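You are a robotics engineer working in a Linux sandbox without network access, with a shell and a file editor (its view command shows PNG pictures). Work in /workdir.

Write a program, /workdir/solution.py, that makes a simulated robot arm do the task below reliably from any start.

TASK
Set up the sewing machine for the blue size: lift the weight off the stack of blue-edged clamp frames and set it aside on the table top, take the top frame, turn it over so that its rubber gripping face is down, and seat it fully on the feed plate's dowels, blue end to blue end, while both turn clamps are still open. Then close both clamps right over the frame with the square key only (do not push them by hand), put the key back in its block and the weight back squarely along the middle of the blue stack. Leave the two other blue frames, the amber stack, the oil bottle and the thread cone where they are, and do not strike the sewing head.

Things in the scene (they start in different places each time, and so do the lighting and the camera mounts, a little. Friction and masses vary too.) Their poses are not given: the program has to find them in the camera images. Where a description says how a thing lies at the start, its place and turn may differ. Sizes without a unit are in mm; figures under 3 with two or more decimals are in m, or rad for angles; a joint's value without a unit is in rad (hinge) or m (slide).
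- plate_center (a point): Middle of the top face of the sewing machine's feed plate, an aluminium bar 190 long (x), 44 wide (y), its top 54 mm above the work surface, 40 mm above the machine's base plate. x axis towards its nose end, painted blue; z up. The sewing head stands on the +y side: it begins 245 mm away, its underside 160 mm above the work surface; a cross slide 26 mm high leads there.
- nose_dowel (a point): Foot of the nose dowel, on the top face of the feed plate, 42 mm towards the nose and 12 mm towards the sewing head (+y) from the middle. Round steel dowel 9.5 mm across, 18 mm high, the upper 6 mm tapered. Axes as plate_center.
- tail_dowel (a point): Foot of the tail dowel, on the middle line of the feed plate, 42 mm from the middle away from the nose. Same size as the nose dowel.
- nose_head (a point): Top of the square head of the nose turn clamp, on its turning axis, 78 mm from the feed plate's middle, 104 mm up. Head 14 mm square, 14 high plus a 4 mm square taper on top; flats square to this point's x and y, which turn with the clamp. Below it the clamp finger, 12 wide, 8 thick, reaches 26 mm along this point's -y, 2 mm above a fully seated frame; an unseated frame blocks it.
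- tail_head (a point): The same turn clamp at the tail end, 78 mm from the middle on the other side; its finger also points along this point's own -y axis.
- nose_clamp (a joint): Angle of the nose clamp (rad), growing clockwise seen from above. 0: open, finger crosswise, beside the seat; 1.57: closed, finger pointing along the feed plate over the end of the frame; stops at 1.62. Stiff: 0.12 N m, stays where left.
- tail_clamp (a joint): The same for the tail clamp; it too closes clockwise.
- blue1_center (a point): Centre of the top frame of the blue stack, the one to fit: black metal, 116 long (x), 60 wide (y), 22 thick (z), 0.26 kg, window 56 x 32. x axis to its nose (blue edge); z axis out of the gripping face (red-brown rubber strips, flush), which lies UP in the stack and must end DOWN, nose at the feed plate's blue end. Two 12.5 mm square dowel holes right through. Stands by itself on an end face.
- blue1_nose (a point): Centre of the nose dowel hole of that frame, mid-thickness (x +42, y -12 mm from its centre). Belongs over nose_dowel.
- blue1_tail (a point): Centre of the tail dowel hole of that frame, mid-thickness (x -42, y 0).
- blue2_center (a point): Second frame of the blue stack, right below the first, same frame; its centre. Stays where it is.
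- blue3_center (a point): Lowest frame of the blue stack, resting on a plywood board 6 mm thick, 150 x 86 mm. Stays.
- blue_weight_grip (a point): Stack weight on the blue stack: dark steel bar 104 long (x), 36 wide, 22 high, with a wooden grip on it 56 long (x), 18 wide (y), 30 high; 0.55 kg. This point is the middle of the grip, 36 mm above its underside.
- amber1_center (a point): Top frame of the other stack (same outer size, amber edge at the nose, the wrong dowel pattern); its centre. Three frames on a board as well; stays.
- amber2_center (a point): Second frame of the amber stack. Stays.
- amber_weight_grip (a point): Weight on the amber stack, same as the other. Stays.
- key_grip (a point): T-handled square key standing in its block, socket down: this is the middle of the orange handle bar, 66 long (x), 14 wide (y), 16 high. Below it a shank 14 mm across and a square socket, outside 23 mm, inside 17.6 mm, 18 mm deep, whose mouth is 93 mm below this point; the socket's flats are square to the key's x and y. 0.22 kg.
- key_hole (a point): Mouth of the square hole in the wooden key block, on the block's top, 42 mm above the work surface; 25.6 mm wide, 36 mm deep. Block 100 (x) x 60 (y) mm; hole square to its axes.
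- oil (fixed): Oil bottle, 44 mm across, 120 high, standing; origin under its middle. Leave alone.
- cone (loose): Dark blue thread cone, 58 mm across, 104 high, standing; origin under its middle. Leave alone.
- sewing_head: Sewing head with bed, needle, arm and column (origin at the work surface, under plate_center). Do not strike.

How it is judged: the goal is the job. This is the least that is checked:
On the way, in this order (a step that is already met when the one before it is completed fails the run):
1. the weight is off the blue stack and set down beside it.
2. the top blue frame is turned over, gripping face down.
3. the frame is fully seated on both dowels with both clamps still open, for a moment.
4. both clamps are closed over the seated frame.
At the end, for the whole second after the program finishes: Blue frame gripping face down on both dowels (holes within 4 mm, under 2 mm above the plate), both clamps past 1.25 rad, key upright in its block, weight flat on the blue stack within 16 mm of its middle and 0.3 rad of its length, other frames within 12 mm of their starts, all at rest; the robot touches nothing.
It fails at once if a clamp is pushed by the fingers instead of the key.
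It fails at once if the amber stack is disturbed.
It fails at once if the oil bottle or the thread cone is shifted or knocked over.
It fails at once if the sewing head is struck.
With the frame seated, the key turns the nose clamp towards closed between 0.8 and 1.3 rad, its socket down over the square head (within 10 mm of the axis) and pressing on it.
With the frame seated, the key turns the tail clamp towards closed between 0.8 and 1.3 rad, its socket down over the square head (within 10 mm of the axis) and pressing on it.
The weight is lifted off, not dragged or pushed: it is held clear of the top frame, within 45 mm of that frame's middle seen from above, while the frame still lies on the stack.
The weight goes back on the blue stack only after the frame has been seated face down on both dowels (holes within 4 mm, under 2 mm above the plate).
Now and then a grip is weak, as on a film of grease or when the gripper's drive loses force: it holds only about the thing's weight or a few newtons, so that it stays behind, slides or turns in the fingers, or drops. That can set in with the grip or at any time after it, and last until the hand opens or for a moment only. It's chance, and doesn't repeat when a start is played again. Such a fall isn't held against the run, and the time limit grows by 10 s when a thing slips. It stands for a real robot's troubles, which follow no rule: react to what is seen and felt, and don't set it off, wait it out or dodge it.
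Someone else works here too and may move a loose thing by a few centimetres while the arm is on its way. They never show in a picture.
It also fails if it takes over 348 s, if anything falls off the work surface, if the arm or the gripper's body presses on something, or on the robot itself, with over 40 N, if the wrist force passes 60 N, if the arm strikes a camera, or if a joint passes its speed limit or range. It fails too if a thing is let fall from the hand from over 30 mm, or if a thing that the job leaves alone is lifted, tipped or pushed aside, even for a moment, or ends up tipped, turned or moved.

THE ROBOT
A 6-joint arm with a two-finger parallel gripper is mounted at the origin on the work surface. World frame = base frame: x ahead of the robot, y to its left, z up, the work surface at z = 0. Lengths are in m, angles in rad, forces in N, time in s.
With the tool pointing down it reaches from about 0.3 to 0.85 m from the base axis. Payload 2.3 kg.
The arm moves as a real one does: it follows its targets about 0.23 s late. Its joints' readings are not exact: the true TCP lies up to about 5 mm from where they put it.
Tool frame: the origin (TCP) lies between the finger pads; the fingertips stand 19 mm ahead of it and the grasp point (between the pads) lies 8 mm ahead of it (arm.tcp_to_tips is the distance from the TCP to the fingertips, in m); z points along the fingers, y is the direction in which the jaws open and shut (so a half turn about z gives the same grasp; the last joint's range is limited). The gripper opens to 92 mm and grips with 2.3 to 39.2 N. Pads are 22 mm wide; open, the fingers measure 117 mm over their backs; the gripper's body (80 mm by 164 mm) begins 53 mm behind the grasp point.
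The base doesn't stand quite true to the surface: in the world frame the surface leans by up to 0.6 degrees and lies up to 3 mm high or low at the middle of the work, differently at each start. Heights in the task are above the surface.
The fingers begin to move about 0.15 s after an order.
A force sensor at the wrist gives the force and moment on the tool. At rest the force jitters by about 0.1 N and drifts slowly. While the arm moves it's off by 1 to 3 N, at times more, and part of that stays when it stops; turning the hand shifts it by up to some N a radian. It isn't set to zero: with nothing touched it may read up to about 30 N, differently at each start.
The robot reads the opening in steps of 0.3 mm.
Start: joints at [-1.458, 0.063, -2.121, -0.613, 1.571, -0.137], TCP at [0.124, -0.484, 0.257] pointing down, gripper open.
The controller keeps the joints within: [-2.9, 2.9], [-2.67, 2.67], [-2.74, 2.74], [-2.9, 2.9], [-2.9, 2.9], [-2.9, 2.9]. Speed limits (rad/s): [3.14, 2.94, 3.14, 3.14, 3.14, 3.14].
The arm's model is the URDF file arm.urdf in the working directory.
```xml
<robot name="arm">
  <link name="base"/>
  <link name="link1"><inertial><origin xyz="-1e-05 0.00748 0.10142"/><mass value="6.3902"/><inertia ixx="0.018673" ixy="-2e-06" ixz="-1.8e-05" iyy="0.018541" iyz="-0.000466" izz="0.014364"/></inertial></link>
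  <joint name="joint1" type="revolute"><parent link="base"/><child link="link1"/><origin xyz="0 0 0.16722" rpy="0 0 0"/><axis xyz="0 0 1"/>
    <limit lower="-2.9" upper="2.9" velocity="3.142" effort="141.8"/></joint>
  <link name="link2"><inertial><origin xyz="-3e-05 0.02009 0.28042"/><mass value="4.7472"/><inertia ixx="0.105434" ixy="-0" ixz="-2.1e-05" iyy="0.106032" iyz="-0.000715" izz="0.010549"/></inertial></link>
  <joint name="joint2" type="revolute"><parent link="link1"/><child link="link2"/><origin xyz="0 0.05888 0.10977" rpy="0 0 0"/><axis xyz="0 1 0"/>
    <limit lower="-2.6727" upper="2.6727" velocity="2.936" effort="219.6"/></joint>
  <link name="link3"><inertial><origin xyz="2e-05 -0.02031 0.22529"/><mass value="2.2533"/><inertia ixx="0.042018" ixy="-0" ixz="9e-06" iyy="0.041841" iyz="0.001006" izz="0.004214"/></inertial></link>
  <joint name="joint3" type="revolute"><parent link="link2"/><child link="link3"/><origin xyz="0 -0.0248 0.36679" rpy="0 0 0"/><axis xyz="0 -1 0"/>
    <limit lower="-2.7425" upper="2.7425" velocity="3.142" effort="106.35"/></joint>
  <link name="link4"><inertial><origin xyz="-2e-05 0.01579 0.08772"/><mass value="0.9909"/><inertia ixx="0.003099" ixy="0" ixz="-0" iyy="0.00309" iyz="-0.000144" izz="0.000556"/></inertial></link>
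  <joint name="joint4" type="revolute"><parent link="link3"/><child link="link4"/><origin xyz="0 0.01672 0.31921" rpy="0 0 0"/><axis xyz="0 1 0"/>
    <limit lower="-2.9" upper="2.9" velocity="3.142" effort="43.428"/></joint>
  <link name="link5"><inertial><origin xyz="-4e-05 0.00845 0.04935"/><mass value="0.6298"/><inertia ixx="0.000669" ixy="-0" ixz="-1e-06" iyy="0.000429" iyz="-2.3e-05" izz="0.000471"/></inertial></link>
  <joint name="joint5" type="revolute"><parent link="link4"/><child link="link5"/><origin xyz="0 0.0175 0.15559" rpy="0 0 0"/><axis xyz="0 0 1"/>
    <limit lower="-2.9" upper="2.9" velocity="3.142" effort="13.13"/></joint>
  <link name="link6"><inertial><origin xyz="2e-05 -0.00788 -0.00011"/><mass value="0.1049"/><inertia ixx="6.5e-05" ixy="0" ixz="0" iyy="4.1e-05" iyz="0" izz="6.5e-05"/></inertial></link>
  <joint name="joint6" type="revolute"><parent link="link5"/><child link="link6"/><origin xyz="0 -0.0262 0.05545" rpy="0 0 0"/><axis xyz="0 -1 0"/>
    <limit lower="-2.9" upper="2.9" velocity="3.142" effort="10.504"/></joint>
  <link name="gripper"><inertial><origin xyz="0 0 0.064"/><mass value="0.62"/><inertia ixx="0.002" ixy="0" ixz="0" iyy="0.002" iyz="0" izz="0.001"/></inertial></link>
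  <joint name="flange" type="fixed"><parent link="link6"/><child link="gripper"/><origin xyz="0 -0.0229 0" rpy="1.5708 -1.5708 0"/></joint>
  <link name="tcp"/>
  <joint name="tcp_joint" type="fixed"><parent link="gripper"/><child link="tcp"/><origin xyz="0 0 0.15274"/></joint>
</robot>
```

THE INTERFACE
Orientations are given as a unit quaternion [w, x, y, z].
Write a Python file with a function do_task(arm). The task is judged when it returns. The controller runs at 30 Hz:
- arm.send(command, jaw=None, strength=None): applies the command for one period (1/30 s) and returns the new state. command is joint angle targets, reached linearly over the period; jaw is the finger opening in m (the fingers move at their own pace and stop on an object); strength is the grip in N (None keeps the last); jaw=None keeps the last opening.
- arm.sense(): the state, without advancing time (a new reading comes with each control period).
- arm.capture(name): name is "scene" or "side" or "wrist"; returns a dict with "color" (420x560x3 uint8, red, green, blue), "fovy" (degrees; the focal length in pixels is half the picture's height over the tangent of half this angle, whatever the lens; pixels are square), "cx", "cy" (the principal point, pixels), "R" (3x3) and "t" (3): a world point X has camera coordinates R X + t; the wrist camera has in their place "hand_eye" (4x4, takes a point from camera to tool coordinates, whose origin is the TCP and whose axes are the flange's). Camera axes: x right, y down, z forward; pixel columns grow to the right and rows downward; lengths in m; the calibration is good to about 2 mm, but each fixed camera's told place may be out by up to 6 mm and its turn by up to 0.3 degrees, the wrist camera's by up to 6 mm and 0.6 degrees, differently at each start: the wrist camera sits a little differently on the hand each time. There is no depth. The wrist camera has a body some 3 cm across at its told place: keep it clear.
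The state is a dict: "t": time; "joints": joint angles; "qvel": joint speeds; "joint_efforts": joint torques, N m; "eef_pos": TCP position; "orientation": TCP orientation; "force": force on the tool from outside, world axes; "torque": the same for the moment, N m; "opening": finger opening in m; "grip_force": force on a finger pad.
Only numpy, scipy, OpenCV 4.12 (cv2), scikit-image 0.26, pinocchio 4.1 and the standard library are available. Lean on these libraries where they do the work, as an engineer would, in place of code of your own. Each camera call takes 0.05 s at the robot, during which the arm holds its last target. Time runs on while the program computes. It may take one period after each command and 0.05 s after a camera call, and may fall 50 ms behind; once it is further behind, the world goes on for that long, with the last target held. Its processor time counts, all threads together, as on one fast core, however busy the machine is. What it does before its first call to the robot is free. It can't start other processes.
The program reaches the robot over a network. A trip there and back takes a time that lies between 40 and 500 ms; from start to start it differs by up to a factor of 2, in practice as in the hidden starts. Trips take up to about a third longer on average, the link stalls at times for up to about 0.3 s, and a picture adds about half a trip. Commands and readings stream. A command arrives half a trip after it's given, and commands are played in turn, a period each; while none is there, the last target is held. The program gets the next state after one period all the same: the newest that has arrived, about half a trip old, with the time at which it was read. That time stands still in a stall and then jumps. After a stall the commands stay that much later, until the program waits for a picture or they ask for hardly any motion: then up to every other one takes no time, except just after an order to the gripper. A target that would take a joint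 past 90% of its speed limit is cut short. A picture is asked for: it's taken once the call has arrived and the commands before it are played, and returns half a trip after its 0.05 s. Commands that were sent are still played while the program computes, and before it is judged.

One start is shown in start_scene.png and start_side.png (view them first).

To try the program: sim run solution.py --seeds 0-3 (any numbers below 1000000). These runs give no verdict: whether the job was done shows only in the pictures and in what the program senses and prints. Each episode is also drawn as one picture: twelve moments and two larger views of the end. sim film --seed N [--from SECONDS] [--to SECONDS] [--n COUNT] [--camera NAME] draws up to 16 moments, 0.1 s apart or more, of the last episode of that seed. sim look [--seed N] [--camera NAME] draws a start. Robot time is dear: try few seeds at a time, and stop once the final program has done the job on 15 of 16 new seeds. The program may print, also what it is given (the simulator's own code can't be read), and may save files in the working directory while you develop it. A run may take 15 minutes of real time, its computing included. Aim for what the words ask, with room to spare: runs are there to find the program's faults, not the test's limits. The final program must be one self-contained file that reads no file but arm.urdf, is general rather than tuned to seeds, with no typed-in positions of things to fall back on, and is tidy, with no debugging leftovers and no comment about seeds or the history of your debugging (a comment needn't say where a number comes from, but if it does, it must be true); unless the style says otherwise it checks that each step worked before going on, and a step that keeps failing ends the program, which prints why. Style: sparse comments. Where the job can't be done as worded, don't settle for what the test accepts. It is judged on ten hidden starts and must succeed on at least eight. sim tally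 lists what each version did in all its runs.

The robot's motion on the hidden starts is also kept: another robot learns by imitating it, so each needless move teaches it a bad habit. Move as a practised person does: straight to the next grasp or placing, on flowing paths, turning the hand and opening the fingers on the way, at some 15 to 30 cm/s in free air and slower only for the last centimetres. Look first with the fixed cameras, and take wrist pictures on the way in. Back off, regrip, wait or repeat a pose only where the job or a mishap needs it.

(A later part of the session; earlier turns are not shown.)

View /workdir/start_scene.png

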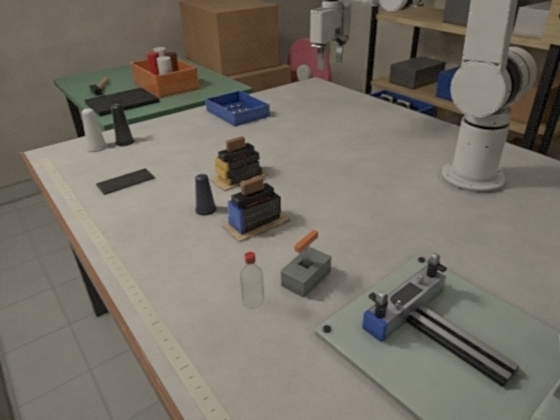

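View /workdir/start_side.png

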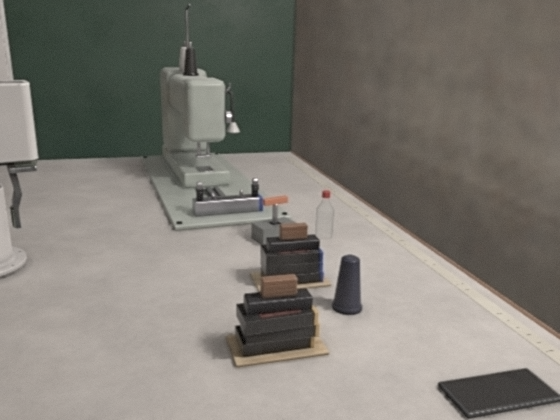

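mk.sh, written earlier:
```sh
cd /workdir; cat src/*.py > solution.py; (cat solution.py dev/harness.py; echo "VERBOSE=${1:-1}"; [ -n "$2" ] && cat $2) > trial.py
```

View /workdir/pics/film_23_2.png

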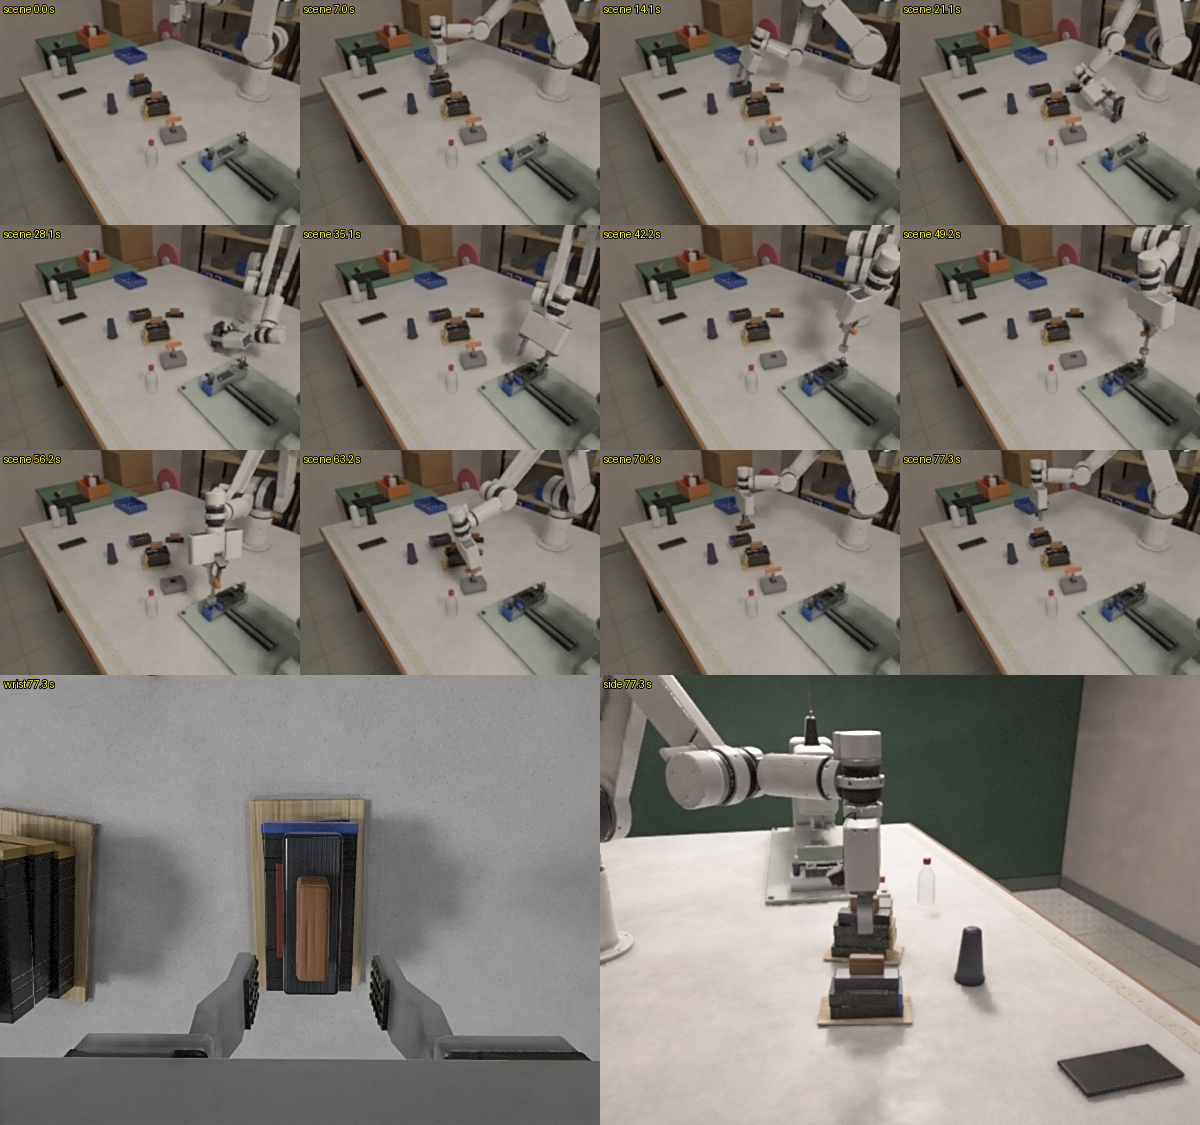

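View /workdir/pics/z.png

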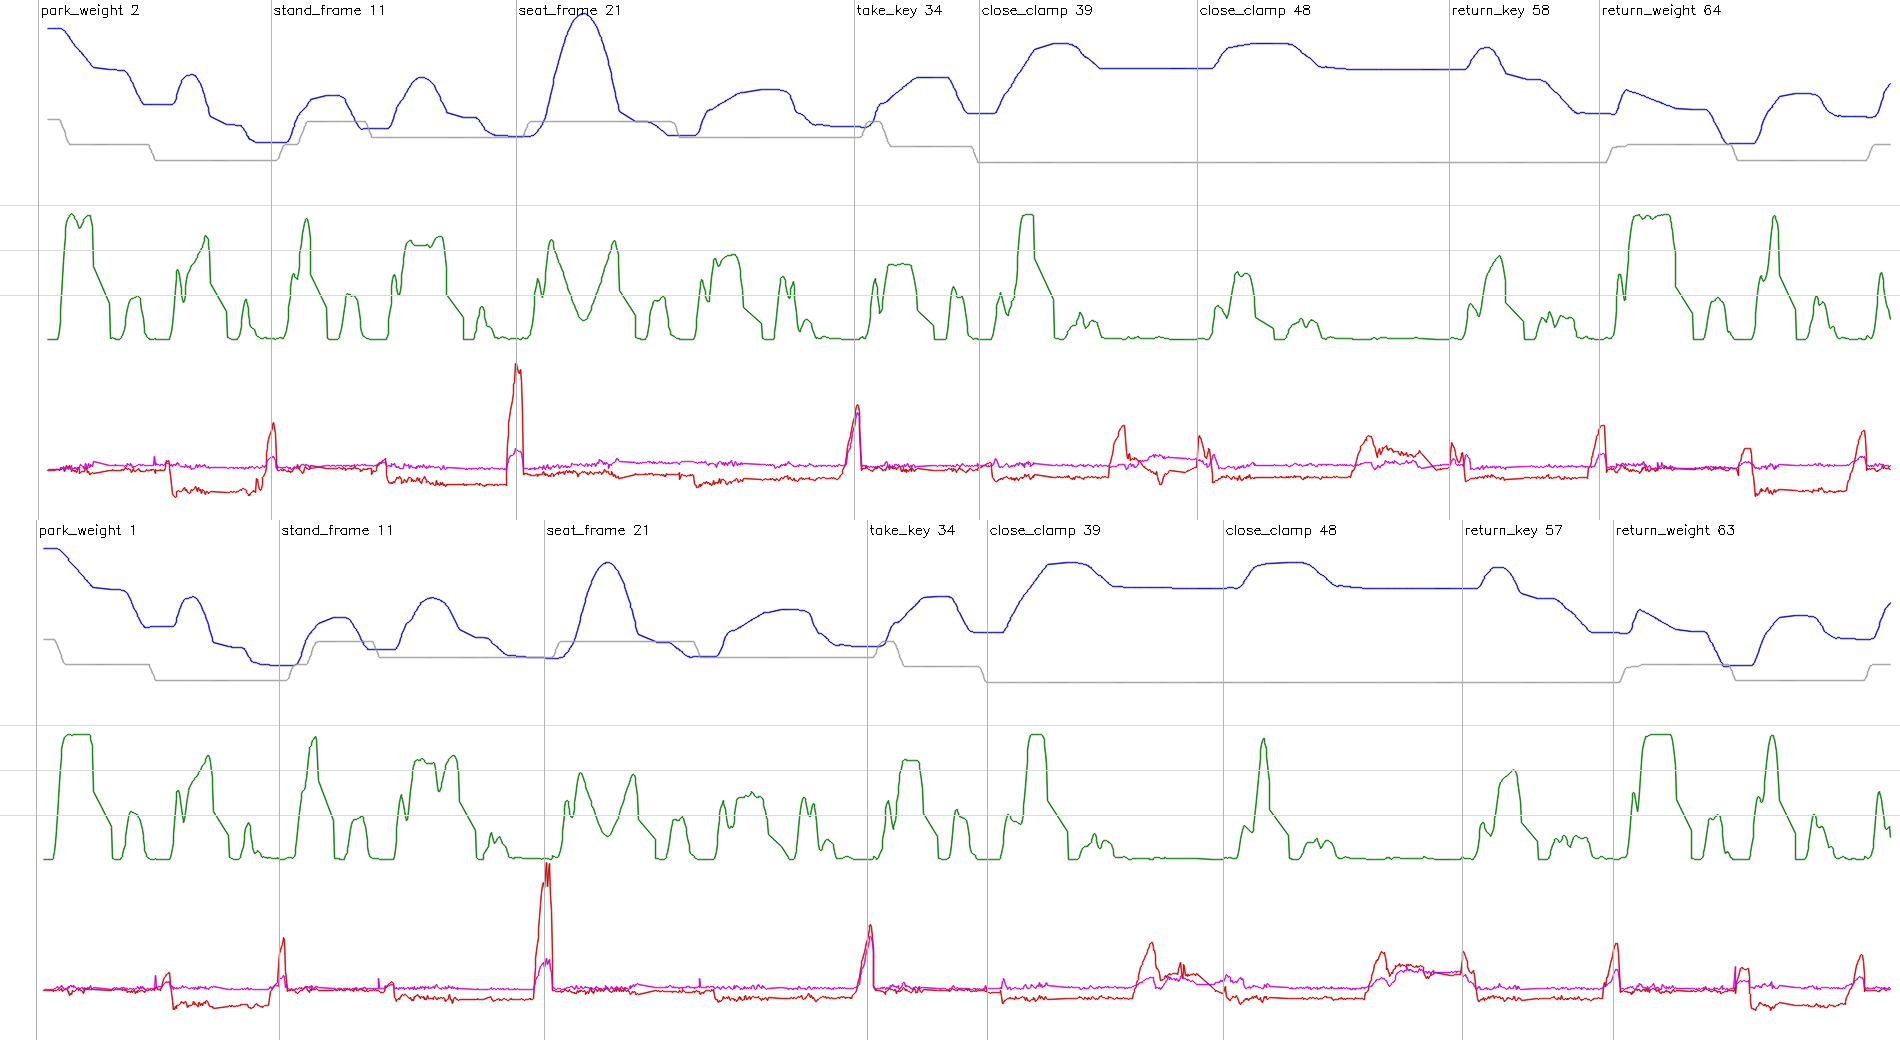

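```bash
cd /workdir && wc -l src/* && cat src/a_geom.py src/b_shapes.py src/c_vision.py
```

```bash
cd /workdir && cat src/d_world.py src/e_motion.py
```

```bash
cd /workdir && cat src/f_job.py
```

```bash
cd /workdir && cat dev/harness.py dev/mk.sh dev/rd.py dev/off.py dev/plot.py dev/lib.py; sim tally; ls . dev runs data
```

```text
  100 src/a_geom.py
  234 src/b_shapes.py
  198 src/c_vision.py
  178 src/d_world.py
  255 src/e_motion.py
  616 src/f_job.py
 1581 total
"""Fits the blue clamp frame to the sewing machine's feed plate and locks it with the square key."""
import os
from collections import Counter, deque, namedtuple
from functools import cached_property

import cv2
import numpy as np
import pinocchio as pin
from scipy.interpolate import CubicSpline
from scipy.spatial.transform import Rotation

cv2.setNumThreads(1)
MM = 1e-3
DT = 1 / 30
EX, EY, EZ = np.eye(3)
inv, norm = np.linalg.inv, np.linalg.norm


class Failure(Exception):
    """The job cannot go on."""


class Mishap(Exception):
    """A step went wrong and can be tried again."""


# ---------------------------------------------------------------- geometry

def rigid(shift=(0, 0, 0), turn=(0, 0, 0)):
    T = np.eye(4)
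    T[:3, :3] = pin.exp3(np.asarray(turn, float))
    T[:3, 3] = shift
    return T


def nudge(v):
    return rigid(v[:3], v[3:])


def offset(A, B):
    """The six-vector v for which B = A @ nudge(v)."""
    R = A[:3, :3].T
    return np.concatenate([R @ (B[:3, 3] - A[:3, 3]), pin.log3(R @ B[:3, :3])])


def carry(T, points):
    return points @ T[:3, :3].T + T[:3, 3]


def shifted(T, by):
    return rigid(by) @ T


def level(position, yaw):
    return rigid(position, yaw * EZ)


def heading(v):
    return np.arctan2(v[1], v[0])


def wrap(angle, period=2 * np.pi):
    return (angle + period / 2) % period - period / 2


def ramp(v, zero, one):
    return np.clip((v - zero) / (one - zero), 0, 1)


class Chain:
    """Kinematics of the arm in its base frame."""

    def __init__(self):
        beside = os.path.join(os.path.dirname(os.path.abspath(__file__)), "arm.urdf")
        self.model = pin.buildModelFromUrdf(beside if os.path.exists(beside) else "arm.urdf")
        self.data = self.model.createData()
        self.tcp = self.model.getFrameId("tcp")
        self.limit = self.model.upperPositionLimit - 0.06

    def forward(self, q):
        pin.forwardKinematics(self.model, self.data, q)
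        return pin.updateFramePlacement(self.model, self.data, self.tcp).homogeneous

    def joints(self, q):
        pin.forwardKinematics(self.model, self.data, q)
        return np.array([self.data.oMi[i].translation for i in range(1, 7)])

    def inverse(self, T, q):
        """Joint angles near q that reach T, or None."""
        for _ in range(40):
            error = offset(self.forward(q), T)
            if error @ error < 1e-10:
                return q
            J = pin.computeFrameJacobian(self.model, self.data, q, self.tcp, pin.LOCAL)
            step = np.linalg.solve(J.T @ J + 1e-6 * np.eye(6), J.T @ error)
            q = q + step * min(1, 0.4 / np.abs(step).max())
        return None


CHAIN = Chain()


# ---------------------------------------------------------------- models of the things, in mm

class Shape:
    """Visible edges, coloured patches and solid boxes of a rigid thing."""

    def __init__(self, pitch=3.0, fewest=1):
        self.pitch, self.fewest = pitch, fewest
        self._edges, self._patches, self._solids = [], [], []

    def line(self, a, b, face, other=None, outline=False):
        a, b = np.array(a, float), np.array(b, float)
        length = norm(b - a)
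        count = max(self.fewest if length > 8 else 1, int(length / self.pitch))
        along = (b - a) / length
        for u in (np.arange(count) + 0.5) / count:
            self._edges.append([*(a + u * (b - a)), *along, *face, *(face if other is None else other), outline,
                                length / count])

    def path(self, corners, z, up=1, closed=True):
        for a, b in list(zip(corners, [*corners[1:], corners[0]]))[:None if closed else -1]:
            self.line([*a, z], [*b, z], up * EZ)

    def rectangle(self, x, y, z, up=1):
        self.path([(x[0], y[0]), (x[1], y[0]), (x[1], y[1]), (x[0], y[1])], z, up)

    def patch(self, low, high, face, colour, pitch=8):
        axes = [a + (b - a) * (np.arange(n) + 0.5) / n
                for a, b in zip(low, high) for n in [max(1, round((b - a) / pitch))]]
        for point in np.stack(np.meshgrid(*axes), -1).reshape(-1, 3):
            self._patches.append((point, face, colour))

    def solid(self, x, y, z):
        self._solids.append(np.array([x, y, z], float).T)

    def paint(self, x, y, z, colour, pitch=8):
        for axis in range(3):
            for side in (0, 1):
                face = np.array([x, y, z], float)
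                face[axis] = face[axis, side]
                self.patch(*face.T, np.eye(3)[axis] * (2 * side - 1), colour, pitch)

    def box(self, x, y, z, colour=None, pitch=8, bevel=0.0):
        self.solid(x, y, z)
        span = np.array([x, y, z], float)
        for i, j, k in ((0, 1, 2), (1, 2, 0), (2, 0, 1)):
            for sj, sk in ((-1, -1), (-1, 1), (1, -1), (1, 1)):
                ends = np.empty((2, 3))
                ends[:, i] = span[i] + [1 + 2 * bevel, -1 - 2 * bevel]
                ends[:, j] = span[j, max(sj, 0)] - sj * bevel
                ends[:, k] = span[k, max(sk, 0)] - sk * bevel
                self.line(*ends, sj * np.eye(3)[j], sk * np.eye(3)[k])
        if colour:
            self.paint(x, y, z, colour, pitch)

    def cylinder(self, centre, radii, z, colour=None, sides=16):
        angles = 2 * np.pi * np.arange(sides + 1) / sides
        out = [np.array([np.cos(a), np.sin(a), 0]) for a in angles]
        faces = [np.array([np.cos(a), np.sin(a), 0]) for a in angles + np.pi / sides]
        rings = [[[*centre, h] + r * d for d in out] for r, h in zip(radii, z)]
        for i in range(sides):
            self.line(rings[0][i], rings[0][i + 1], faces[i], -EZ)
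            self.line(rings[1][i], rings[1][i + 1], faces[i], EZ)
            self.line(rings[0][i + 1], rings[1][i + 1], faces[i], faces[i + 1], outline=True)
            for u in (0.15, 0.5, 0.85) if colour else ():
                self._patches.append((rings[0][i] * (1 - u) + rings[1][i] * u, out[i], colour))
        r = 0.72 * min(radii)
        self.solid(centre[0] + np.array([-r, r]), centre[1] + np.array([-r, r]), z)

    def done(self):
        e = np.array(self._edges, float).reshape(-1, 14)
        self.points, self.along, self.faces = e[:, :3] * MM, e[:, 3:6], e[:, 6:12].reshape(-1, 2, 3)
        self.outline, self.lengths = e[:, 12] > 0, e[:, 13] * MM
        self.solids = np.array(self._solids).reshape(-1, 2, 3) * MM
        self.spots = np.array([p[0] for p in self._patches]).reshape(-1, 3) * MM
        self.spot_faces = np.array([p[1] for p in self._patches]).reshape(-1, 3)
        self.colours = np.array([p[2] for p in self._patches])
        return self


def plate_shape():
    s = Shape(4)
    s.box((-95, 84), (-20.9, 20.9), (-40, 0))
    s.box((84, 95.6), (-21.9, 21.9), (-40, 0), "blue")
    arch = [(26 + 15 * np.sin(a), 15 * np.cos(a)) for a in np.linspace(0, np.pi, 11)]
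    s.path([(-30, 15), *arch, (-30, -15)], 0)
    s.patch((-28, -13, 0), (30, 13, 0), EZ, "dark")
    for x, y in ((42, 12), (-42, 0)):
        s.solid((x - 4, x + 4), (y - 4, y + 4), (0, 18))
    for x in (-145.5, 145.5):
        s.cylinder((x, -62.5), (8.1, 8.1), (-40, -37.5))
    s.pitch = 10
    s.solid((-158, 158), (-78, 520), (-54, -43))
    s.path([(-159.2, 120), (-159.2, -79.6), (159.2, -79.6), (159.2, 120)], -43, closed=False)
    s.solid((-24, 24), (22, 205), (-40, -26))
    for x in (-18.3, -5.8, 5.8, 18.3):
        s.line((x, 28, -24), (x, 190, -24), EZ)
    return s.done()


def clamp_shape():
    """Origin on the turning axis at the plate's top face."""
    s = Shape(2)
    s.box((-7.1, 7.1), (-7.1, 7.1), (32, 46))
    s.rectangle((-4.6, 4.6), (-4.6, 4.6), 50)
    s.solid((-5, 5), (-5, 5), (46, 50))
    s.box((-5.6, 5.6), (-25.7, -9), (24, 32))
    s.cylinder((0, 0), (10.7, 10.7), (24, 32), sides=20)
    s.solid((-7, 7), (-7, 7), (0, 24))
    return s.done()


def frame_shape():
    s = Shape()
    s.box((-58, 58), (-30, 30), (-11, 11))
    s.paint((52, 58), (-30, 30), (-11, 11), "blue", 7)
    for up in (1, -1):
        z = 11 * up
        s.line((52, -30, z), (52, 30, z), up * EZ)
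        s.line((52, 30 * up, -11), (52, 30 * up, 11), up * EY)
        s.rectangle((-28, 28), (-16, 16), z, up)
        for x, y in ((42, -12), (-42, 0)):
            s.rectangle((x - 6.25, x + 6.25), (y - 6.25, y + 6.25), z, up)
        s.patch((-58, 30 * up, -11), (50, 30 * up, 11), up * EY, "dark", 11)
        s.patch((-58, 27 * up, 11), (50, 27 * up, 11), EZ, "dark", 11)
        s.patch((-58, 24 * up, -11), (50, 24 * up, -11), -EZ, "dark", 8)
        s.patch((-54, -28, z), (-54, 28, z), up * EZ, "dark")
        s.patch((-30, 19 * up, 11), (30, 19 * up, 11), EZ, "red", 6)
        s.patch((30.3 * up, -16, 11), (30.3 * up, 16, 11), EZ, "red", 6)
    s.rectangle((-32.6, 32.6), (-22.2, 22.2), 11)
    s.patch((-58, -30, -11), (-58, 30, 11), -EX, "dark", 11)
    return s.done()


def weight_shape():
    """Origin in the middle of the grip."""
    s = Shape(4, 7)
    s.box((-28, 28), (-9, 9), (-14, 16), "warm", bevel=0.7)
    s.box((-52, 52), (-18, 18), (-36, -14), "dark", 12, bevel=0.7)
    return s.done()


def stack_shape():
    """Three frames on their board, for finding a stack from afar. Origin on the table."""
    s = Shape(5)
    s.box((-58, 58), (-30, 30), (6, 72))
    s.paint((-58, 50), (-30, 30), (6, 72), "dark", 16)
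    s.box((-52, 52), (-18, 18), (72, 94))
    s.box((-28, 28), (-9, 9), (94, 124), "warm", 9)
    s.box((-75, 75), (-43, 43), (0, 6))
    return s.done()


def key_shape():
    s = Shape(5, 8)
    s.box((-33, 33), (-7, 7), (-8, 8), "warm", 6, bevel=0.3)
    s.cylinder((0, 0), (7, 7), (-69, -8))
    s.box((-11.5, 11.5), (-11.5, 11.5), (-93, -69))
    return s.done()


def block_shape():
    """Origin at the mouth of the hole."""
    s = Shape()
    s.box((-50, 50), (-30, 30), (-42, 0))
    for _ in range(2):
        s.rectangle((-12.8, 12.8), (-12.8, 12.8), 0)
    return s.done()


def cone_shape():
    s = Shape(5)
    s.cylinder((0, 0), (27, 14), (0, 104), "dark")
    return s.done()


def bottle_shape():
    s = Shape(4)
    s.cylinder((0, 0), (22, 22), (0, 80))
    s.cylinder((0, 0), (10, 10), (104, 120), "red")
    s.solid((-18, 18), (-18, 18), (80, 104))
    return s.done()


def solid_shape(*boxes):
    s = Shape()
    for box in boxes:
        s.solid(*box)
    return s.done()


def finger_shape(opening):
    """Outline of the fingers and of the gripper's body as the wrist camera sees it, in the tool frame."""
    s = Shape(2)
    for side in (1, -1):
        def at(x, y, z):
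            return x, side * (y + opening / MM / 2), z

        back = [at(9.8, y, z) for y, z in ((3.6, 19), (8.4, 19), (8.5, -5.7), (14.4, -23.2), (12.7, -39.1))]
        for a, b in zip(back, back[1:]):
            s.line(a, b, EX)
        s.line(at(9.5, 2.65, -6), at(-9.7, 2.65, -6), -EZ)
    s.line((23, -20, -67), (23, 14, -67), EX)
    return s.done()


def hand_boxes(opening):
    """Boxes (low and high corner, tool frame) of the fingers."""
    half = opening / MM / 2
    boxes = []
    for x, inner, outer, z in ((11, 0, 9, (-6, 19)), (11, 2, 15, (-52, -6)), (18, 2, 42, (-67, -52))):
        boxes += [[(-x, half + inner, z[0]), (x, half + outer, z[1])],
                  [(-x, -half - outer, z[0]), (x, -half - inner, z[1])]]
    return np.array(boxes) * MM


def box_points(boxes, pitch):
    """Points on the surfaces of boxes."""
    points = []
    for low, high in boxes:
        axes = [np.linspace(a, b, int(np.ceil((b - a) / pitch)) + 1) for a, b in zip(low, high)]
        grid = np.stack(np.meshgrid(*axes), -1).reshape(-1, 3)
        points.append(grid[((grid == low) | (grid == high)).any(1)])
    return np.concatenate(points)


PLATE, CLAMP, FRAME, WEIGHT = plate_shape(), clamp_shape(), frame_shape(), weight_shape()
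STACK, KEY, BLOCK, CONE, BOTTLE = stack_shape(), key_shape(), block_shape(), cone_shape(), bottle_shape()
SEWING_HEAD = solid_shape(((-130, 130), (215, 560), (-54, 450)))
UNDER_FRAME = solid_shape(((-62, 62), (-34, 34), (-33, -11)), ((-78, 78), (-48, 48), (-39, -33)))
ARM_COLUMN = solid_shape(((-70, 70), (-70, 70), (0, 340)))
BODY_OUTLINE = np.array([[(-24.5, -82, -135), (24.5, 82, -67)]]) * MM
BODY_POINTS = box_points(np.array([[(-40, -82, -125), (40, 82, -45)]]) * MM, 20 * MM)


# ---------------------------------------------------------------- pictures

HUES = {"blue": (226, 22, 0.07, 0.18), "warm": (19, 10, 0.07, 0.18), "red": (0, 12, 0.04, 0.11)}


class View:
    """One picture, with the joint angles and finger opening at which it was taken."""

    def __init__(self, name, shot, q, opening):
        self.name, self.q, self.opening = name, q, opening
        self.height, self.width = shot["color"].shape[:2]
        self.focal = self.height / 2 / np.tan(np.radians(shot["fovy"]) / 2)
        self.centre = np.array([shot["cx"], shot["cy"]])
        if name == "wrist":
            self.mount = np.array(shot["hand_eye"], float)
        else:
            self.mount = inv(np.vstack([np.c_[shot["R"], shot["t"]], [0, 0, 0, 1]]))
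        image = cv2.GaussianBlur(shot["color"].astype(np.float32), (0, 0), 0.7)
        few = image[::8, ::8].reshape(-1, 3)
        light = few.sum(1)
        low, high = np.percentile(light, (60, 90))
        self.image = image / np.median(few[(light >= low) & (light <= high)], 0)
        self.tone = cv2.sqrt(self.image + 0.05)
        self._maps = {}

    @cached_property
    def hsv(self):
        return cv2.split(cv2.cvtColor(self.image, cv2.COLOR_RGB2HSV))

    def colour(self, name):
        """How well each pixel shows a colour, from 0 to 1. Chroma, unlike saturation, survives glare."""
        if name not in self._maps:
            hue, saturation, value = self.hsv
            chroma = saturation * value
            if name == "dark":
                self._maps[name] = ramp(value, 0.75, 0.5) * ramp(chroma, 0.25, 0.12)
            else:
                middle, width, dull, vivid = HUES[name]
                away = 180 - np.abs(np.abs(hue - middle) - 180)
                self._maps[name] = ramp(away, width + 6, width) * ramp(chroma, dull, vivid)
        return self._maps[name]

    @cached_property
    def grain(self):
        """Edge direction at each pixel as a double-angle vector of length up to about 1."""
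        gx, gy = (cv2.Sobel(self.tone, cv2.CV_32F, *d, scale=1 / 8) for d in ((1, 0), (0, 1)))
        mean = np.full((1, 3), 1 / 3, np.float32)
        xx, yy, xy = (cv2.transform(a * b, mean) for a, b in ((gx, gx), (gy, gy), (gx, gy)))
        total = xx + yy + 0.012 ** 2
        return cv2.merge([(xx - yy) / total, 2 * xy / total])

    def blurred(self, name, sigma):
        if (name, sigma) not in self._maps:
            sharp = self.grain if name == "grain" else self.colour(name)
            self._maps[name, sigma] = cv2.GaussianBlur(sharp, (0, 0), sigma)
        return self._maps[name, sigma]

    def project(self, X):
        return X[..., :2] / np.maximum(X[..., 2:], 0.01) * self.focal + self.centre

    def inside(self, uv, margin=2):
        u, v = uv[..., 0], uv[..., 1]
        return (u > margin) & (v > margin) & (u < self.width - 1 - margin) & (v < self.height - 1 - margin)

    def across(self, X, along):
        """Unit normals, in the picture, of edges through X."""
        t = along[..., :2] * X[..., 2:] - X[..., :2] * along[..., 2:]
        return t[..., ::-1] * [-1, 1] / (norm(t, axis=-1, keepdims=True) + 1e-9)

    def blobs(self, colour, least):
        _, _, stats, centres = cv2.connectedComponentsWithStats((self.colour(colour) > 0.5).astype(np.uint8))
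        return centres[1:][stats[1:, cv2.CC_STAT_AREA] >= least]

    def nearest_edges(self, uv, normals, reach):
        """Distance along each normal to the best edge within reach, and that edge's strength."""
        steps = np.arange(-reach - 2, reach + 2.1, 0.5)
        line = uv[:, None] + normals[:, None] * steps[:, None]
        side = (normals[:, ::-1] * [-1, 1])[:, None]
        profile = sum(sample(self.tone, line + k * side) for k in (-1.5, 0, 1.5)) / 3
        slope = np.sqrt(((profile[:, 2:] - profile[:, :-2]) ** 2).mean(2))
        left, mid, right, steps = slope[:, :-2], slope[:, 1:-1], slope[:, 2:], steps[2:-2]
        merit = np.sqrt(mid) * (mid >= left) * (mid > right) * np.exp(-0.5 * (steps / reach) ** 2)
        pick = np.arange(len(uv)), merit.argmax(1)
        bend = np.minimum(left[pick] - 2 * mid[pick] + right[pick], -1e-9)
        fine = np.clip(0.25 * (left[pick] - right[pick]) / bend, -0.25, 0.25)
        return steps[pick[1]] + fine, mid[pick] * (merit[pick] > 0)


def sample(image, uv):
    return cv2.remap(image, uv.astype(np.float32), None, cv2.INTER_LINEAR)


def agreement(grain, n):
    return grain[..., 0] * (n[..., 0] ** 2 - n[..., 1] ** 2) + grain[..., 1] * 2 * n[..., 0] * n[..., 1]


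def hidden(points, blockers):
    """Which points (camera frame) lie behind any of the boxes in blockers = [(pose, boxes)]."""
    out = np.zeros(len(points), bool)
    for T, boxes in blockers:
        eye = -T[:3, 3] @ T[:3, :3]
        rays = (points @ T[:3, :3]).T + 1e-12
        a = (boxes[:, 0] + 0.4 * MM - eye)[:, :, None] / rays
        b = (boxes[:, 1] - 0.4 * MM - eye)[:, :, None] / rays
        enter, leave = np.minimum(a, b).max(1), np.maximum(a, b).min(1)
        out |= ((enter < leave) & (leave > 0) & (enter < 1 - 1.5 * MM / norm(points, axis=1))).any(0)
    return out


def facing(shape, eyes, index=slice(None)):
    """For eyes (n, 3) in the shape's frame: which edges are turned towards each."""
    faces = shape.faces[index]
    base = (faces * shape.points[index, None]).sum(2)
    a, b = (eyes @ faces[:, k].T > base[:, k] for k in (0, 1))
    return np.where(shape.outline[index], a ^ b, a | b)


def visible_edges(view, shape, M, blockers):
    X = carry(M, shape.points)
    index = np.flatnonzero(facing(shape, inv(M)[None, :3, 3])[0] & view.inside(view.project(X), 5))
    lengthwise = np.abs((shape.along[index] @ M[:3, :3].T * X[index]).sum(1)) > 0.97 * norm(X[index], axis=1)
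    return index[~lengthwise & ~hidden(X[index], [(M, shape.solids), *blockers])]


def likeness(view, shape, poses, blockers, sigma):
    """How well each of the poses (camera frame) explains the colours and edges in the picture."""
    R, t = poses[:, :3, :3], poses[:, :3, 3]
    Rt = R.transpose(0, 2, 1)
    eyes = -(t[:, None] @ R)[:, 0]
    own = [(poses[0], shape.solids)] if blockers is not None else []

    def unhidden(points):
        return ~hidden(carry(poses[0], points), own + (blockers or []))

    def lookup(name, X, shown):
        uv = view.project(X)
        return sample(view.blurred(name, sigma), uv), shown * view.inside(uv)

    scores = []
    for colour in np.unique(shape.colours):
        index = np.flatnonzero(shape.colours == colour)
        index = index[unhidden(shape.spots[index])]
        if len(index):
            spots, faces = shape.spots[index], shape.spot_faces[index]
            area = np.maximum(eyes @ faces.T - (faces * spots).sum(1), 0) / norm(eyes, axis=1)[:, None]
            value, area = lookup(colour, spots @ Rt + t[:, None], area)
            scores.append(((value - 0.3) * area).sum(1) / (area.sum(1) + 1))
    index = np.flatnonzero(unhidden(shape.points))
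    index = index[::len(index) // 130 + 1]
    if not len(index):
        return np.zeros(len(poses))
    X = shape.points[index] @ Rt + t[:, None]
    n = view.across(X, shape.along[index] @ Rt)
    grain, shown = lookup("grain", X, facing(shape, eyes, index))
    return 2 * (agreement(grain, n) * shown).sum(1) / (shown.sum(1).mean() + 8) + (np.mean(scores, 0) if scores else 0)


def colour_match(view, shape, M, blockers):
    X = carry(M, shape.spots)
    uv = view.project(X)
    shown = ((shape.spot_faces @ M[:3, :3].T * X).sum(1) < -0.2 * norm(X, axis=1)) & view.inside(uv)
    shown[shown] = ~hidden(X[shown], [(M, shape.solids), *blockers])
    groups = [shown & (shape.colours == colour) for colour in np.unique(shape.colours)]
    matches = [sample(view.colour(shape.colours[g][0]), uv[None, g]).mean() for g in groups if g.sum() > 3]
    return np.mean(matches) if matches else 1.0


Fit = namedtuple("Fit", "offset information support length")


def align(view, shape, M0, start, prior, blockers, reaches):
    """Pulls the shape's edges onto the picture's, starting at an offset from the pose M0."""
    v, stiffness = start.copy(), inv(prior)
    for reach in reaches:
        M = M0 @ nudge(v)
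        index = visible_edges(view, shape, M, blockers)
        if len(index) < 12:
            return Fit(start, np.zeros((6, 6)), 0.0, 0)
        P, R = shape.points[index], M[:3, :3]
        X = carry(M, P)
        n = view.across(X, shape.along[index] @ R.T)
        gap, strength = view.nearest_edges(view.project(X), n, reach)
        g = np.c_[n, -(n * X[:, :2]).sum(1) / X[:, 2]] * (view.focal / X[:, 2:]) @ R
        A = np.c_[g, np.cross(P, g)]
        trust = ramp(strength, 0.004, 0.02) * min(1, 40 / len(index)) / 0.5 ** 2
        step = np.zeros(6)
        for scale in np.array([0.7, 0.4, 0.3, 0.3]) * reach:
            w = trust / (1 + ((gap - A @ step) / scale) ** 2) ** 2
            information = A.T * w @ A
            step = np.linalg.solve(information + stiffness, A.T @ (w * gap) - stiffness @ v)
        v = offset(M0, M @ nudge(step))
    lined_up = agreement(sample(view.blurred("grain", 1.0), (view.project(X) + n * gap[:, None])[None])[0], n)
    found = (np.abs(gap - A @ step) < 1.3) & (lined_up > 0.2)
    pixels = norm(view.project(carry(M, P + shape.along[index] * shape.lengths[index, None])) - view.project(X), axis=1)
    support = found.mean() * ramp(colour_match(view, shape, M, blockers), 0.2, 0.5)
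    return Fit(v, information, support, pixels @ np.where(found, 1, -0.5))
```

```text


# ---------------------------------------------------------------- what is known of the world

class Thing:
    def __init__(self, name, shape, berth=0.0):
        self.name, self.shape, self.berth = name, shape, berth
        self.anchor = self.parent = self.slot = None


HAND = "hand"
BASE, JOINTS, SLACK = slice(0, 6), slice(6, 12), slice(12, 18)
CAMERAS = {"wrist": slice(18, 24), "scene": slice(24, 30), "side": slice(30, 36)}


class World:
    """Kalman filter over the things' poses and the errors of base, joints and cameras.
    Its frame lies in the table top."""

    def __init__(self):
        self.x = np.zeros(36)
        self.P = np.diag(np.concatenate([
            [0, 0, 3 * MM, 0.005, 0.005, 0], [0.004] * 6, [0] * 6, [3.5 * MM] * 3, [0.006] * 3,
            *[[3.5 * MM] * 3 + [0.003] * 3] * 2]) ** 2)
        self.things = []

    def base(self, x):
        middle = 0.5 * EX
        return rigid(middle) @ nudge(x[BASE]) @ rigid(-middle)

    def tool(self, q, x=None):
        x = self.x if x is None else x
        return self.base(x) @ CHAIN.forward(q + x[JOINTS] + x[SLACK])

    def reach(self, T, near):
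        error = self.x[JOINTS] + self.x[SLACK]
        q = CHAIN.inverse(inv(self.base(self.x)) @ T, near + error)
        return None if q is None else q - error

    def arm_moved(self):
        """Part of the joints' error holds only near the pose at which it was seen."""
        self.x[SLACK] = self.P[SLACK] = self.P[:, SLACK] = 0
        self.P[SLACK, SLACK] = np.eye(6) * 0.0025 ** 2

    def camera(self, view, x=None):
        x = self.x if x is None else x
        holder = self.tool(view.q, x) if view.name == "wrist" else self.base(x)
        return holder @ view.mount @ nudge(x[CAMERAS[view.name]])

    def local(self, thing, x=None):
        return thing.anchor @ nudge((self.x if x is None else x)[thing.slot])

    def pose(self, thing, q=None, x=None):
        if thing.parent is None:
            return self.local(thing, x)
        parent = self.tool(q, x) if thing.parent is HAND else self.pose(thing.parent, q, x)
        return parent @ self.local(thing, x)

    def put(self, thing, pose, spread, parent=None):
        """Sets a thing's pose in its parent's frame; spread is along and about the parent's axes."""
        if thing.slot is None:
            thing.slot = slice(len(self.x), len(self.x) + 6)
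            self.x, self.P = np.pad(self.x, (0, 6)), np.pad(self.P, (0, 6))
        if thing not in self.things:
            self.things.append(thing)
        thing.anchor, thing.parent = pose, parent
        self.x[thing.slot] = self.P[thing.slot] = self.P[:, thing.slot] = 0
        self.loosen(thing, spread)

    def loosen(self, thing, spread):
        A = np.kron(np.eye(2), self.local(thing)[:3, :3].T) * spread
        self.P[thing.slot, thing.slot] += A @ A.T

    def gaps(self, points, thing):
        """Signed distance from each point to a thing's solid boxes."""
        p = carry(inv(self.pose(thing)), points)[:, None]
        d = np.maximum(thing.shape.solids[:, 0] - p, p - thing.shape.solids[:, 1])
        return (norm(np.maximum(d, 0), axis=2) + np.minimum(d.max(2), 0)).min(1)

    def blockers(self, view, but=()):
        eye = inv(self.camera(view))
        hand = np.concatenate([hand_boxes(view.opening) + [[-MM], [MM]], BODY_OUTLINE])
        return [(eye @ self.tool(view.q), hand)] + [
            (eye @ self.pose(t, view.q), t.shape.solids) for t in self.things if t not in but]

    def linearised(self, view, thing):
        def seen(x):
            return inv(self.camera(view, x)) @ self.pose(thing, view.q, x)

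        slots = [BASE, JOINTS, SLACK, CAMERAS[view.name], thing.slot]
        if isinstance(thing.parent, Thing):
            slots.append(thing.parent.slot)
        M, J = seen(self.x), np.zeros((6, len(self.x)))
        for i in np.r_[tuple(slots)]:
            x = self.x.copy()
            x[i] += 1e-5
            J[:, i] = offset(M, seen(x)) / 1e-5
        return M, J

    def measure(self, view, thing, guess=None, least=0.45, reaches=(4, 3, 2, 2)):
        """Fits a thing's edges in a picture and learns from it. Returns the share of edges found."""
        M, J = self.linearised(view, thing)
        noise = (0.2 * MM, 0.001) if view.name == "wrist" else (1 * MM, 0.005)
        S = J @ self.P @ J.T + np.diag(np.repeat(noise, 3) ** 2)
        start = np.zeros(6) if guess is None else offset(M, inv(self.camera(view)) @ guess)
        blockers = self.blockers(view, [thing]) if len(thing.shape.solids) else []
        v, information, support, _ = align(view, thing.shape, M, start, S, blockers, reaches)
        if support >= least:
            K = self.P @ J.T @ inv(S)
            self.x = self.x + K @ v
            self.P = self.P - K @ (S - inv(inv(S) + information)) @ K.T
        return support

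    def trial(self, view, thing, guess, spread):
        """Fits a thing's edges near a guess without learning; spread is in the thing's own axes."""
        M = inv(self.camera(view)) @ guess
        fit = align(view, thing.shape, M, np.zeros(6), np.diag(spread) ** 2, self.blockers(view, [thing]), (5, 3, 2))
        return guess @ nudge(fit.offset), fit

    def calibrate_wrist(self, view):
        """Finds how the camera sits on the hand from the outline of the fingers."""
        fingers = Thing("fingers", finger_shape(view.opening))
        tool = self.tool(view.q)
        guess, _ = self.search([view], fingers.shape, tool, [9 * MM] * 3 + [0] * 3, axes=tool[:3, :3], count=300)
        self.put(fingers, np.eye(4), np.zeros(6), HAND)
        self.things.remove(fingers)
        return self.measure(view, fingers, guess, 0.6, (8, 8, 5, 3, 2, 2))

    def search(self, views, shape, start, spread, but=(), axes=np.eye(3), rounds=5, count=160, shrink=0.5):
        """The likeliest pose near start; spread is along and about the given axes."""
        rng = np.random.default_rng(0)
        scenes = [(v, inv(self.camera(v)), self.blockers(v, but) if len(shape.solids) else None) for v in views]
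        best, spread = np.zeros((1, 6)), np.asarray(spread, float)
        for k in range(rounds):
            tries = best[np.arange(count) % len(best)]
            tries[len(best):] += rng.uniform(-1, 1, (count - len(best), 6)) * spread * shrink ** k
            poses = np.tile(start, (count, 1, 1))
            poses[:, :3, :3] = Rotation.from_rotvec(tries[:, 3:] @ axes.T).as_matrix() @ start[:3, :3]
            poses[:, :3, 3] += tries[:, :3] @ axes.T
            score = 0
            for view, eye, blockers in scenes:
                pixels = spread[:3].max() * shrink ** k * view.focal / (eye @ start)[2, 3]
                sigma = 5.0 if pixels > 25 else 2.5 if pixels > 8 else 1.0
                score = score + likeness(view, shape, eye @ poses, blockers, sigma) / len(scenes)
            order = np.argsort(-score)[:6]
            best = tries[order]
        return poses[order[0]], score[order[0]]

    def sightings(self, view, colour, z, around):
        """Where the blobs of a colour lie within the arm's reach, were they at height z."""
        C = self.camera(view)
        uv = view.blobs(colour, 8)
        rays = np.c_[(uv - view.centre) / view.focal, np.ones(len(uv))] @ C[:3, :3].T
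        points = C[:3, 3] + rays * ((z - C[2, 3]) / rays[:, 2:])
        wanted = (rays[:, 2] < 0) & (points[:, 0] > 0.1) & (norm(points[:, :2], axis=1) < 0.9)
        return points[wanted if around is None else wanted & (norm((points - around)[:, :2], axis=1) < 0.22)]

    def find(self, views, shape, colour, mark, rests, keep, turns=36, around=None):
        """Poses of a shape, best first, whose point mark shows as a coloured blob; rests are the ways it may lie."""
        turns = np.array([level((0, 0, 0), a) for a in np.arange(turns) * 2 * np.pi / turns])
        starts = []
        for rest in rests:
            at = carry(rest, mark)
            for point in np.concatenate([self.sightings(v, colour, at[2], around) for v in views]):
                poses = turns @ rest
                poses[:, :3, 3] += point - turns[:, :3, :3] @ at
                score = sum(likeness(v, shape, inv(self.camera(v)) @ poses, None, 2.5) for v in views)
                starts.append((score.max(), poses[score.argmax()]))
        chosen = []
        for _, T in sorted(starts, key=lambda s: -s[0]):
            if len(chosen) < keep and all(norm(offset(T, c) * [70, 70, 70, 3, 3, 3]) > 1 for c in chosen):
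                chosen.append(T)
        found = [self.search(views, shape, T, planar(15 * MM, 0.25), rounds=4, count=100) for T in chosen]
        return sorted(found, key=lambda f: -f[1])


def planar(shift, turn, lift=0.0, tilt=0.0):
    return np.array([shift, shift, lift, tilt, tilt, turn])


# ---------------------------------------------------------------- motion

FREE_SPEED, NEAR_SPEED, CREEP_SPEED = 0.28, 0.14, 0.004
JOINT_SPEED = np.array([1.0, 1.0, 1.2, 1.4, 1.5, 1.8])
SERVO_LEAD = 0.1
WIDE_OPEN = 0.092
GRASP_AHEAD = 8 * MM


class Lost(Mishap):
    """The thing has left the fingers."""


class Leg:
    """A stretch of path, given as joint angles, run with smooth ends."""

    def __init__(self, qs, length, speed, ease=0.35):
        self.qs = CubicSpline(np.linspace(0, 1, len(qs)), qs - qs[0])
        self.end = qs[-1]
        turning = (np.abs(np.diff(qs, axis=0)).max(0) * (len(qs) - 1) / JOINT_SPEED).max()
        self.cruise = max(length / speed, turning, ease)
        self.ease = min(self.cruise, max(ease, 0.55 * turning / self.cruise))

    def at(self, t):
        def covered(t):
            u = np.clip(t / self.ease, 0, 1)
            return self.ease * (u ** 3 - u ** 4 / 2) + np.maximum(t - self.ease, 0)

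        return self.qs((covered(t) - covered(t - self.cruise)) / self.cruise)


def blend(start, legs):
    """Joint angles at each control period, each leg setting off while the one before slows down."""
    begins = [0.0]
    for a, b in zip(legs, legs[1:]):
        begins.append(begins[-1] + a.cruise + a.ease - min(a.ease, b.ease))
    t = np.arange(DT, begins[-1] + legs[-1].cruise + legs[-1].ease + DT, DT)
    return start + sum(leg.at(t - begin) for leg, begin in zip(legs, begins))


class Robot:
    """Moves the arm through the known world and watches the hand while it does."""

    def __init__(self, arm, world):
        self.arm, self.world = arm, world
        self.state = arm.sense()
        self.q = np.array(self.state["joints"], float)
        self.posture = self.q.copy()
        self.jaw, self.strength = WIDE_OPEN, 15.0
        self.held, self.width, self.lost_at = None, 0.0, None
        self.forces = deque([self.state["force"]], 4)
        self.untouched = self.force
        self.camera_spot = np.zeros(3)

    @property
    def tool(self):
        return self.world.tool(self.q)

    @property
    def force(self):
        return np.mean(self.forces, 0)

    def send(self, command):
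        self.state = self.arm.send(command, self.jaw, self.strength)
        self.forces.append(self.state["force"])

    def wait(self, seconds):
        for _ in range(round(seconds / DT)):
            self.send(self.q)

    def picture(self, name):
        shot = self.arm.capture(name)
        self.state = self.arm.sense()
        self.forces.extend([self.state["force"]] * 4)
        q = np.array(self.state["joints"])
        return View(name, shot, q + 0.5 * (q - self.q), self.state["opening"])

    def look(self):
        self.wait(0.2)
        view = self.picture("wrist")
        self.world.arm_moved()
        self.untouched = self.force
        self.check_hold()
        return view

    def check_hold(self):
        if self.held and self.state["opening"] < self.width - 4 * MM:
            self.lost_at = self.world.pose(self.held, self.state["joints"])
            raise Lost(f"the {self.held.name} slipped out of the fingers")

    # -- where the hand can go

    def solve(self, T):
        """Joint angles for a tool pose in the arm's usual posture, or None."""
        q = self.posture.copy()
        q[0] = heading(T[:3, 3] - 0.2 * T[:3, 2])
        q[5] = wrap(q[5] + heading(CHAIN.forward(q)[:3, 1]) - heading(T[:3, 1]))
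        q = self.world.reach(T, q)
        if q is None:
            return None
        q[5] = wrap(q[5])
        usual = q[2] * self.posture[2] > 0.1 and np.sin(q[4]) * np.sin(self.posture[4]) > 0.2
        return q if usual and (np.abs(q) < CHAIN.limit).all() else None

    def clearances(self, qs, opening, load=None, but=()):
        """Least gap, for each of the joint vectors, to the table and to each thing. load is (shape, grip)."""
        parts = [(box_points(hand_boxes(opening), 13 * MM), 0.0), (BODY_POINTS, 5 * MM),
                 (self.camera_spot[None], 25 * MM)]
        if load:
            parts.append((carry(load[1], box_points(load[0].solids, 20 * MM)), 0.0))
        local = np.concatenate([p for p, _ in parts])
        radii = np.concatenate([np.full(len(p), r) for p, r in parts] + [np.full(7, 50 * MM)])
        points = []
        for q in qs:
            joint = CHAIN.joints(q)
            links = [np.linspace(joint[2], joint[3], 4)[1:], np.linspace(joint[3], joint[5], 5)[1:]]
            points.append(np.concatenate([carry(self.world.tool(q), local), *links]))
        points = np.array(points)
        gaps = [(points[..., 2] - radii).min(1)]
        for thing in self.world.things:
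            if thing in but or thing is self.held:
                continue
            p = carry(inv(self.world.pose(thing)), points)
            gap = np.full(len(points), 0.05)
            low, high = p.min(1), p.max(1)
            for a, b in thing.shape.solids:
                near = (np.maximum(a - high, low - b).max(1) < 0.1)
                if near.any():
                    d = np.maximum(np.maximum(a - p[near], p[near] - b), 0)
                    found = (np.sqrt(np.einsum("...i,...i", d, d)) - radii).min(1) - thing.berth
                    gap[near] = np.minimum(gap[near], found)
            gaps.append(gap)
        return np.array(gaps).T

    def fits(self, T, opening, but=(), load=None, room=1.2 * MM):
        q = self.solve(T)
        return q if q is not None and self.clearances([q], opening, load, but).min() > room else None

    # -- paths

    def curve(self, start, poses, speed, ease=0.35):
        qs = [start]
        for T in poses:
            qs.append(self.world.reach(T, qs[-1]))
            if qs[-1] is None or (np.abs(qs[-1]) > CHAIN.limit + 0.04).any():
                raise Mishap("a path leaves the arm's reach")
        places = np.array([T[:3, 3] for T in [self.world.tool(start), *poses]])
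        return Leg(np.array(qs), norm(np.diff(places, axis=0), axis=1).sum(), speed, ease)

    def line(self, start, goal, speed, ease=0.35):
        T = self.world.tool(start)
        return self.curve(start, [T @ nudge(u * offset(T, goal)) for u in (0.25, 0.5, 0.75, 1)], speed, ease)

    def arch(self, start, end, height):
        A, B = self.world.tool(start), self.world.tool(end)
        turn = offset(A, B)
        long_way_round = abs(end[5] - start[5]) > 2.2 or norm(turn[3:]) > 2.6
        poses = []
        for u in np.linspace(0, 1, 13)[1:]:
            poses.append(self.world.tool(start + u * (end - start)) if long_way_round else A @ nudge(u * turn))
            poses[-1][:3, 3] = (A + u * (B - A))[:3, 3] + EZ * height * 4 * u * (1 - u)
        return self.curve(start, poses, FREE_SPEED)

    def run(self, path, watch=None, jaws=None):
        """Plays a path until watch() is true, and returns whether it became so."""
        padded = np.vstack([self.q, path, path[-1]])
        lead = SERVO_LEAD * (padded[2:] - padded[:-2]) / (2 * DT)
        bump = max(25, norm(self.force - self.untouched) + 10)
        for i, q in enumerate(path):
            if jaws and i >= jaws[0]:
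                self.jaw = jaws[1]
            self.q = q
            self.send(q + lead[i])
            if watch and watch():
                self.yield_to_contact()
                return True
            if i * DT > 0.6 and norm(self.force - self.untouched) > bump:
                self.yield_to_contact()
                raise Mishap("the hand ran into something")
            try:
                self.check_hold()
            except Lost:
                self.brake(padded[i + 2] - q)
                raise
        return False

    def brake(self, step):
        for u in np.linspace(0.85, 0, 7):
            self.q = self.q + u * step
            self.send(self.q + u * step * SERVO_LEAD / DT)

    def yield_to_contact(self):
        goal, start = np.array(self.state["joints"]), self.q
        steps = int(np.abs(goal - start).max() / (1.5 * DT)) + 1
        for u in np.arange(1, steps + 1) / steps:
            self.q = start + u * (goal - start)
            self.send(self.q)

    def travel(self, goal, leave=(), jaw=None):
        """Leaves by leave = [(shift, speed)], then flows to the goal on the lowest arch that clears everything."""
        end = self.solve(goal)
        if end is None:
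            raise Mishap("a pose is out of reach")
        legs, q = [], self.q
        for shift, speed in leave:
            legs.append(self.line(q, shifted(self.world.tool(q), shift), speed, 0.3))
            q = legs[-1].end
        free = int(sum(leg.cruise for leg in legs) / DT) + (5 if legs else 0)
        load = (self.held.shape, self.world.local(self.held)) if self.held else None
        opening = self.width if self.held else max(self.jaw, jaw or 0)
        needed = np.minimum(12 * MM if load is None else 18 * MM, self.clearances([q, end], opening, load).min(0) - 3 * MM)
        for height in (0, 0.02, 0.04, 0.06, 0.08, 0.11, 0.15, 0.2):
            path = blend(self.q, legs + [self.arch(q, end, height)])
            if (self.clearances(path[free::3], opening, load) >= needed).all():
                self.run(path, jaws=None if jaw is None else (free, jaw))
                return
        raise Mishap("there is no clear path")

    def move(self, stops, watch=None):
        """Straight lines through stops = [(pose, speed)]."""
        legs, q = [], self.q
        for goal, speed in stops:
            legs.append(self.line(q, goal, speed, 0.3 if speed > 0.06 else 0.15))
            q = legs[-1].end
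        return self.run(blend(self.q, legs), watch)

    def feeling(self, limit, direction=None):
        """A watch for a force that has grown by limit from now on."""
        before = self.force

        def felt():
            change = np.mean(list(self.forces)[-2:], 0) - before
            return (norm(change) if direction is None else change @ direction) > limit

        return felt

    # -- fingers

    def close(self, width, strength):
        """Closes the fingers and returns whether they stopped on something of that width."""
        self.jaw, self.strength = 0.0, strength
        openings = deque(maxlen=3)
        for _ in range(90):
            self.send(self.q)
            openings.append(self.state["opening"])
            pressing = self.state["grip_force"] > 0.5 and len(openings) == 3 and np.ptp(openings) < 0.4 * MM
            if pressing or openings[-1] < width - 4 * MM:
                break
        return abs(openings[-1] - width) < 3 * MM

    def open(self, opening):
        self.held, self.jaw = None, opening
        self.wait(0.3)
```

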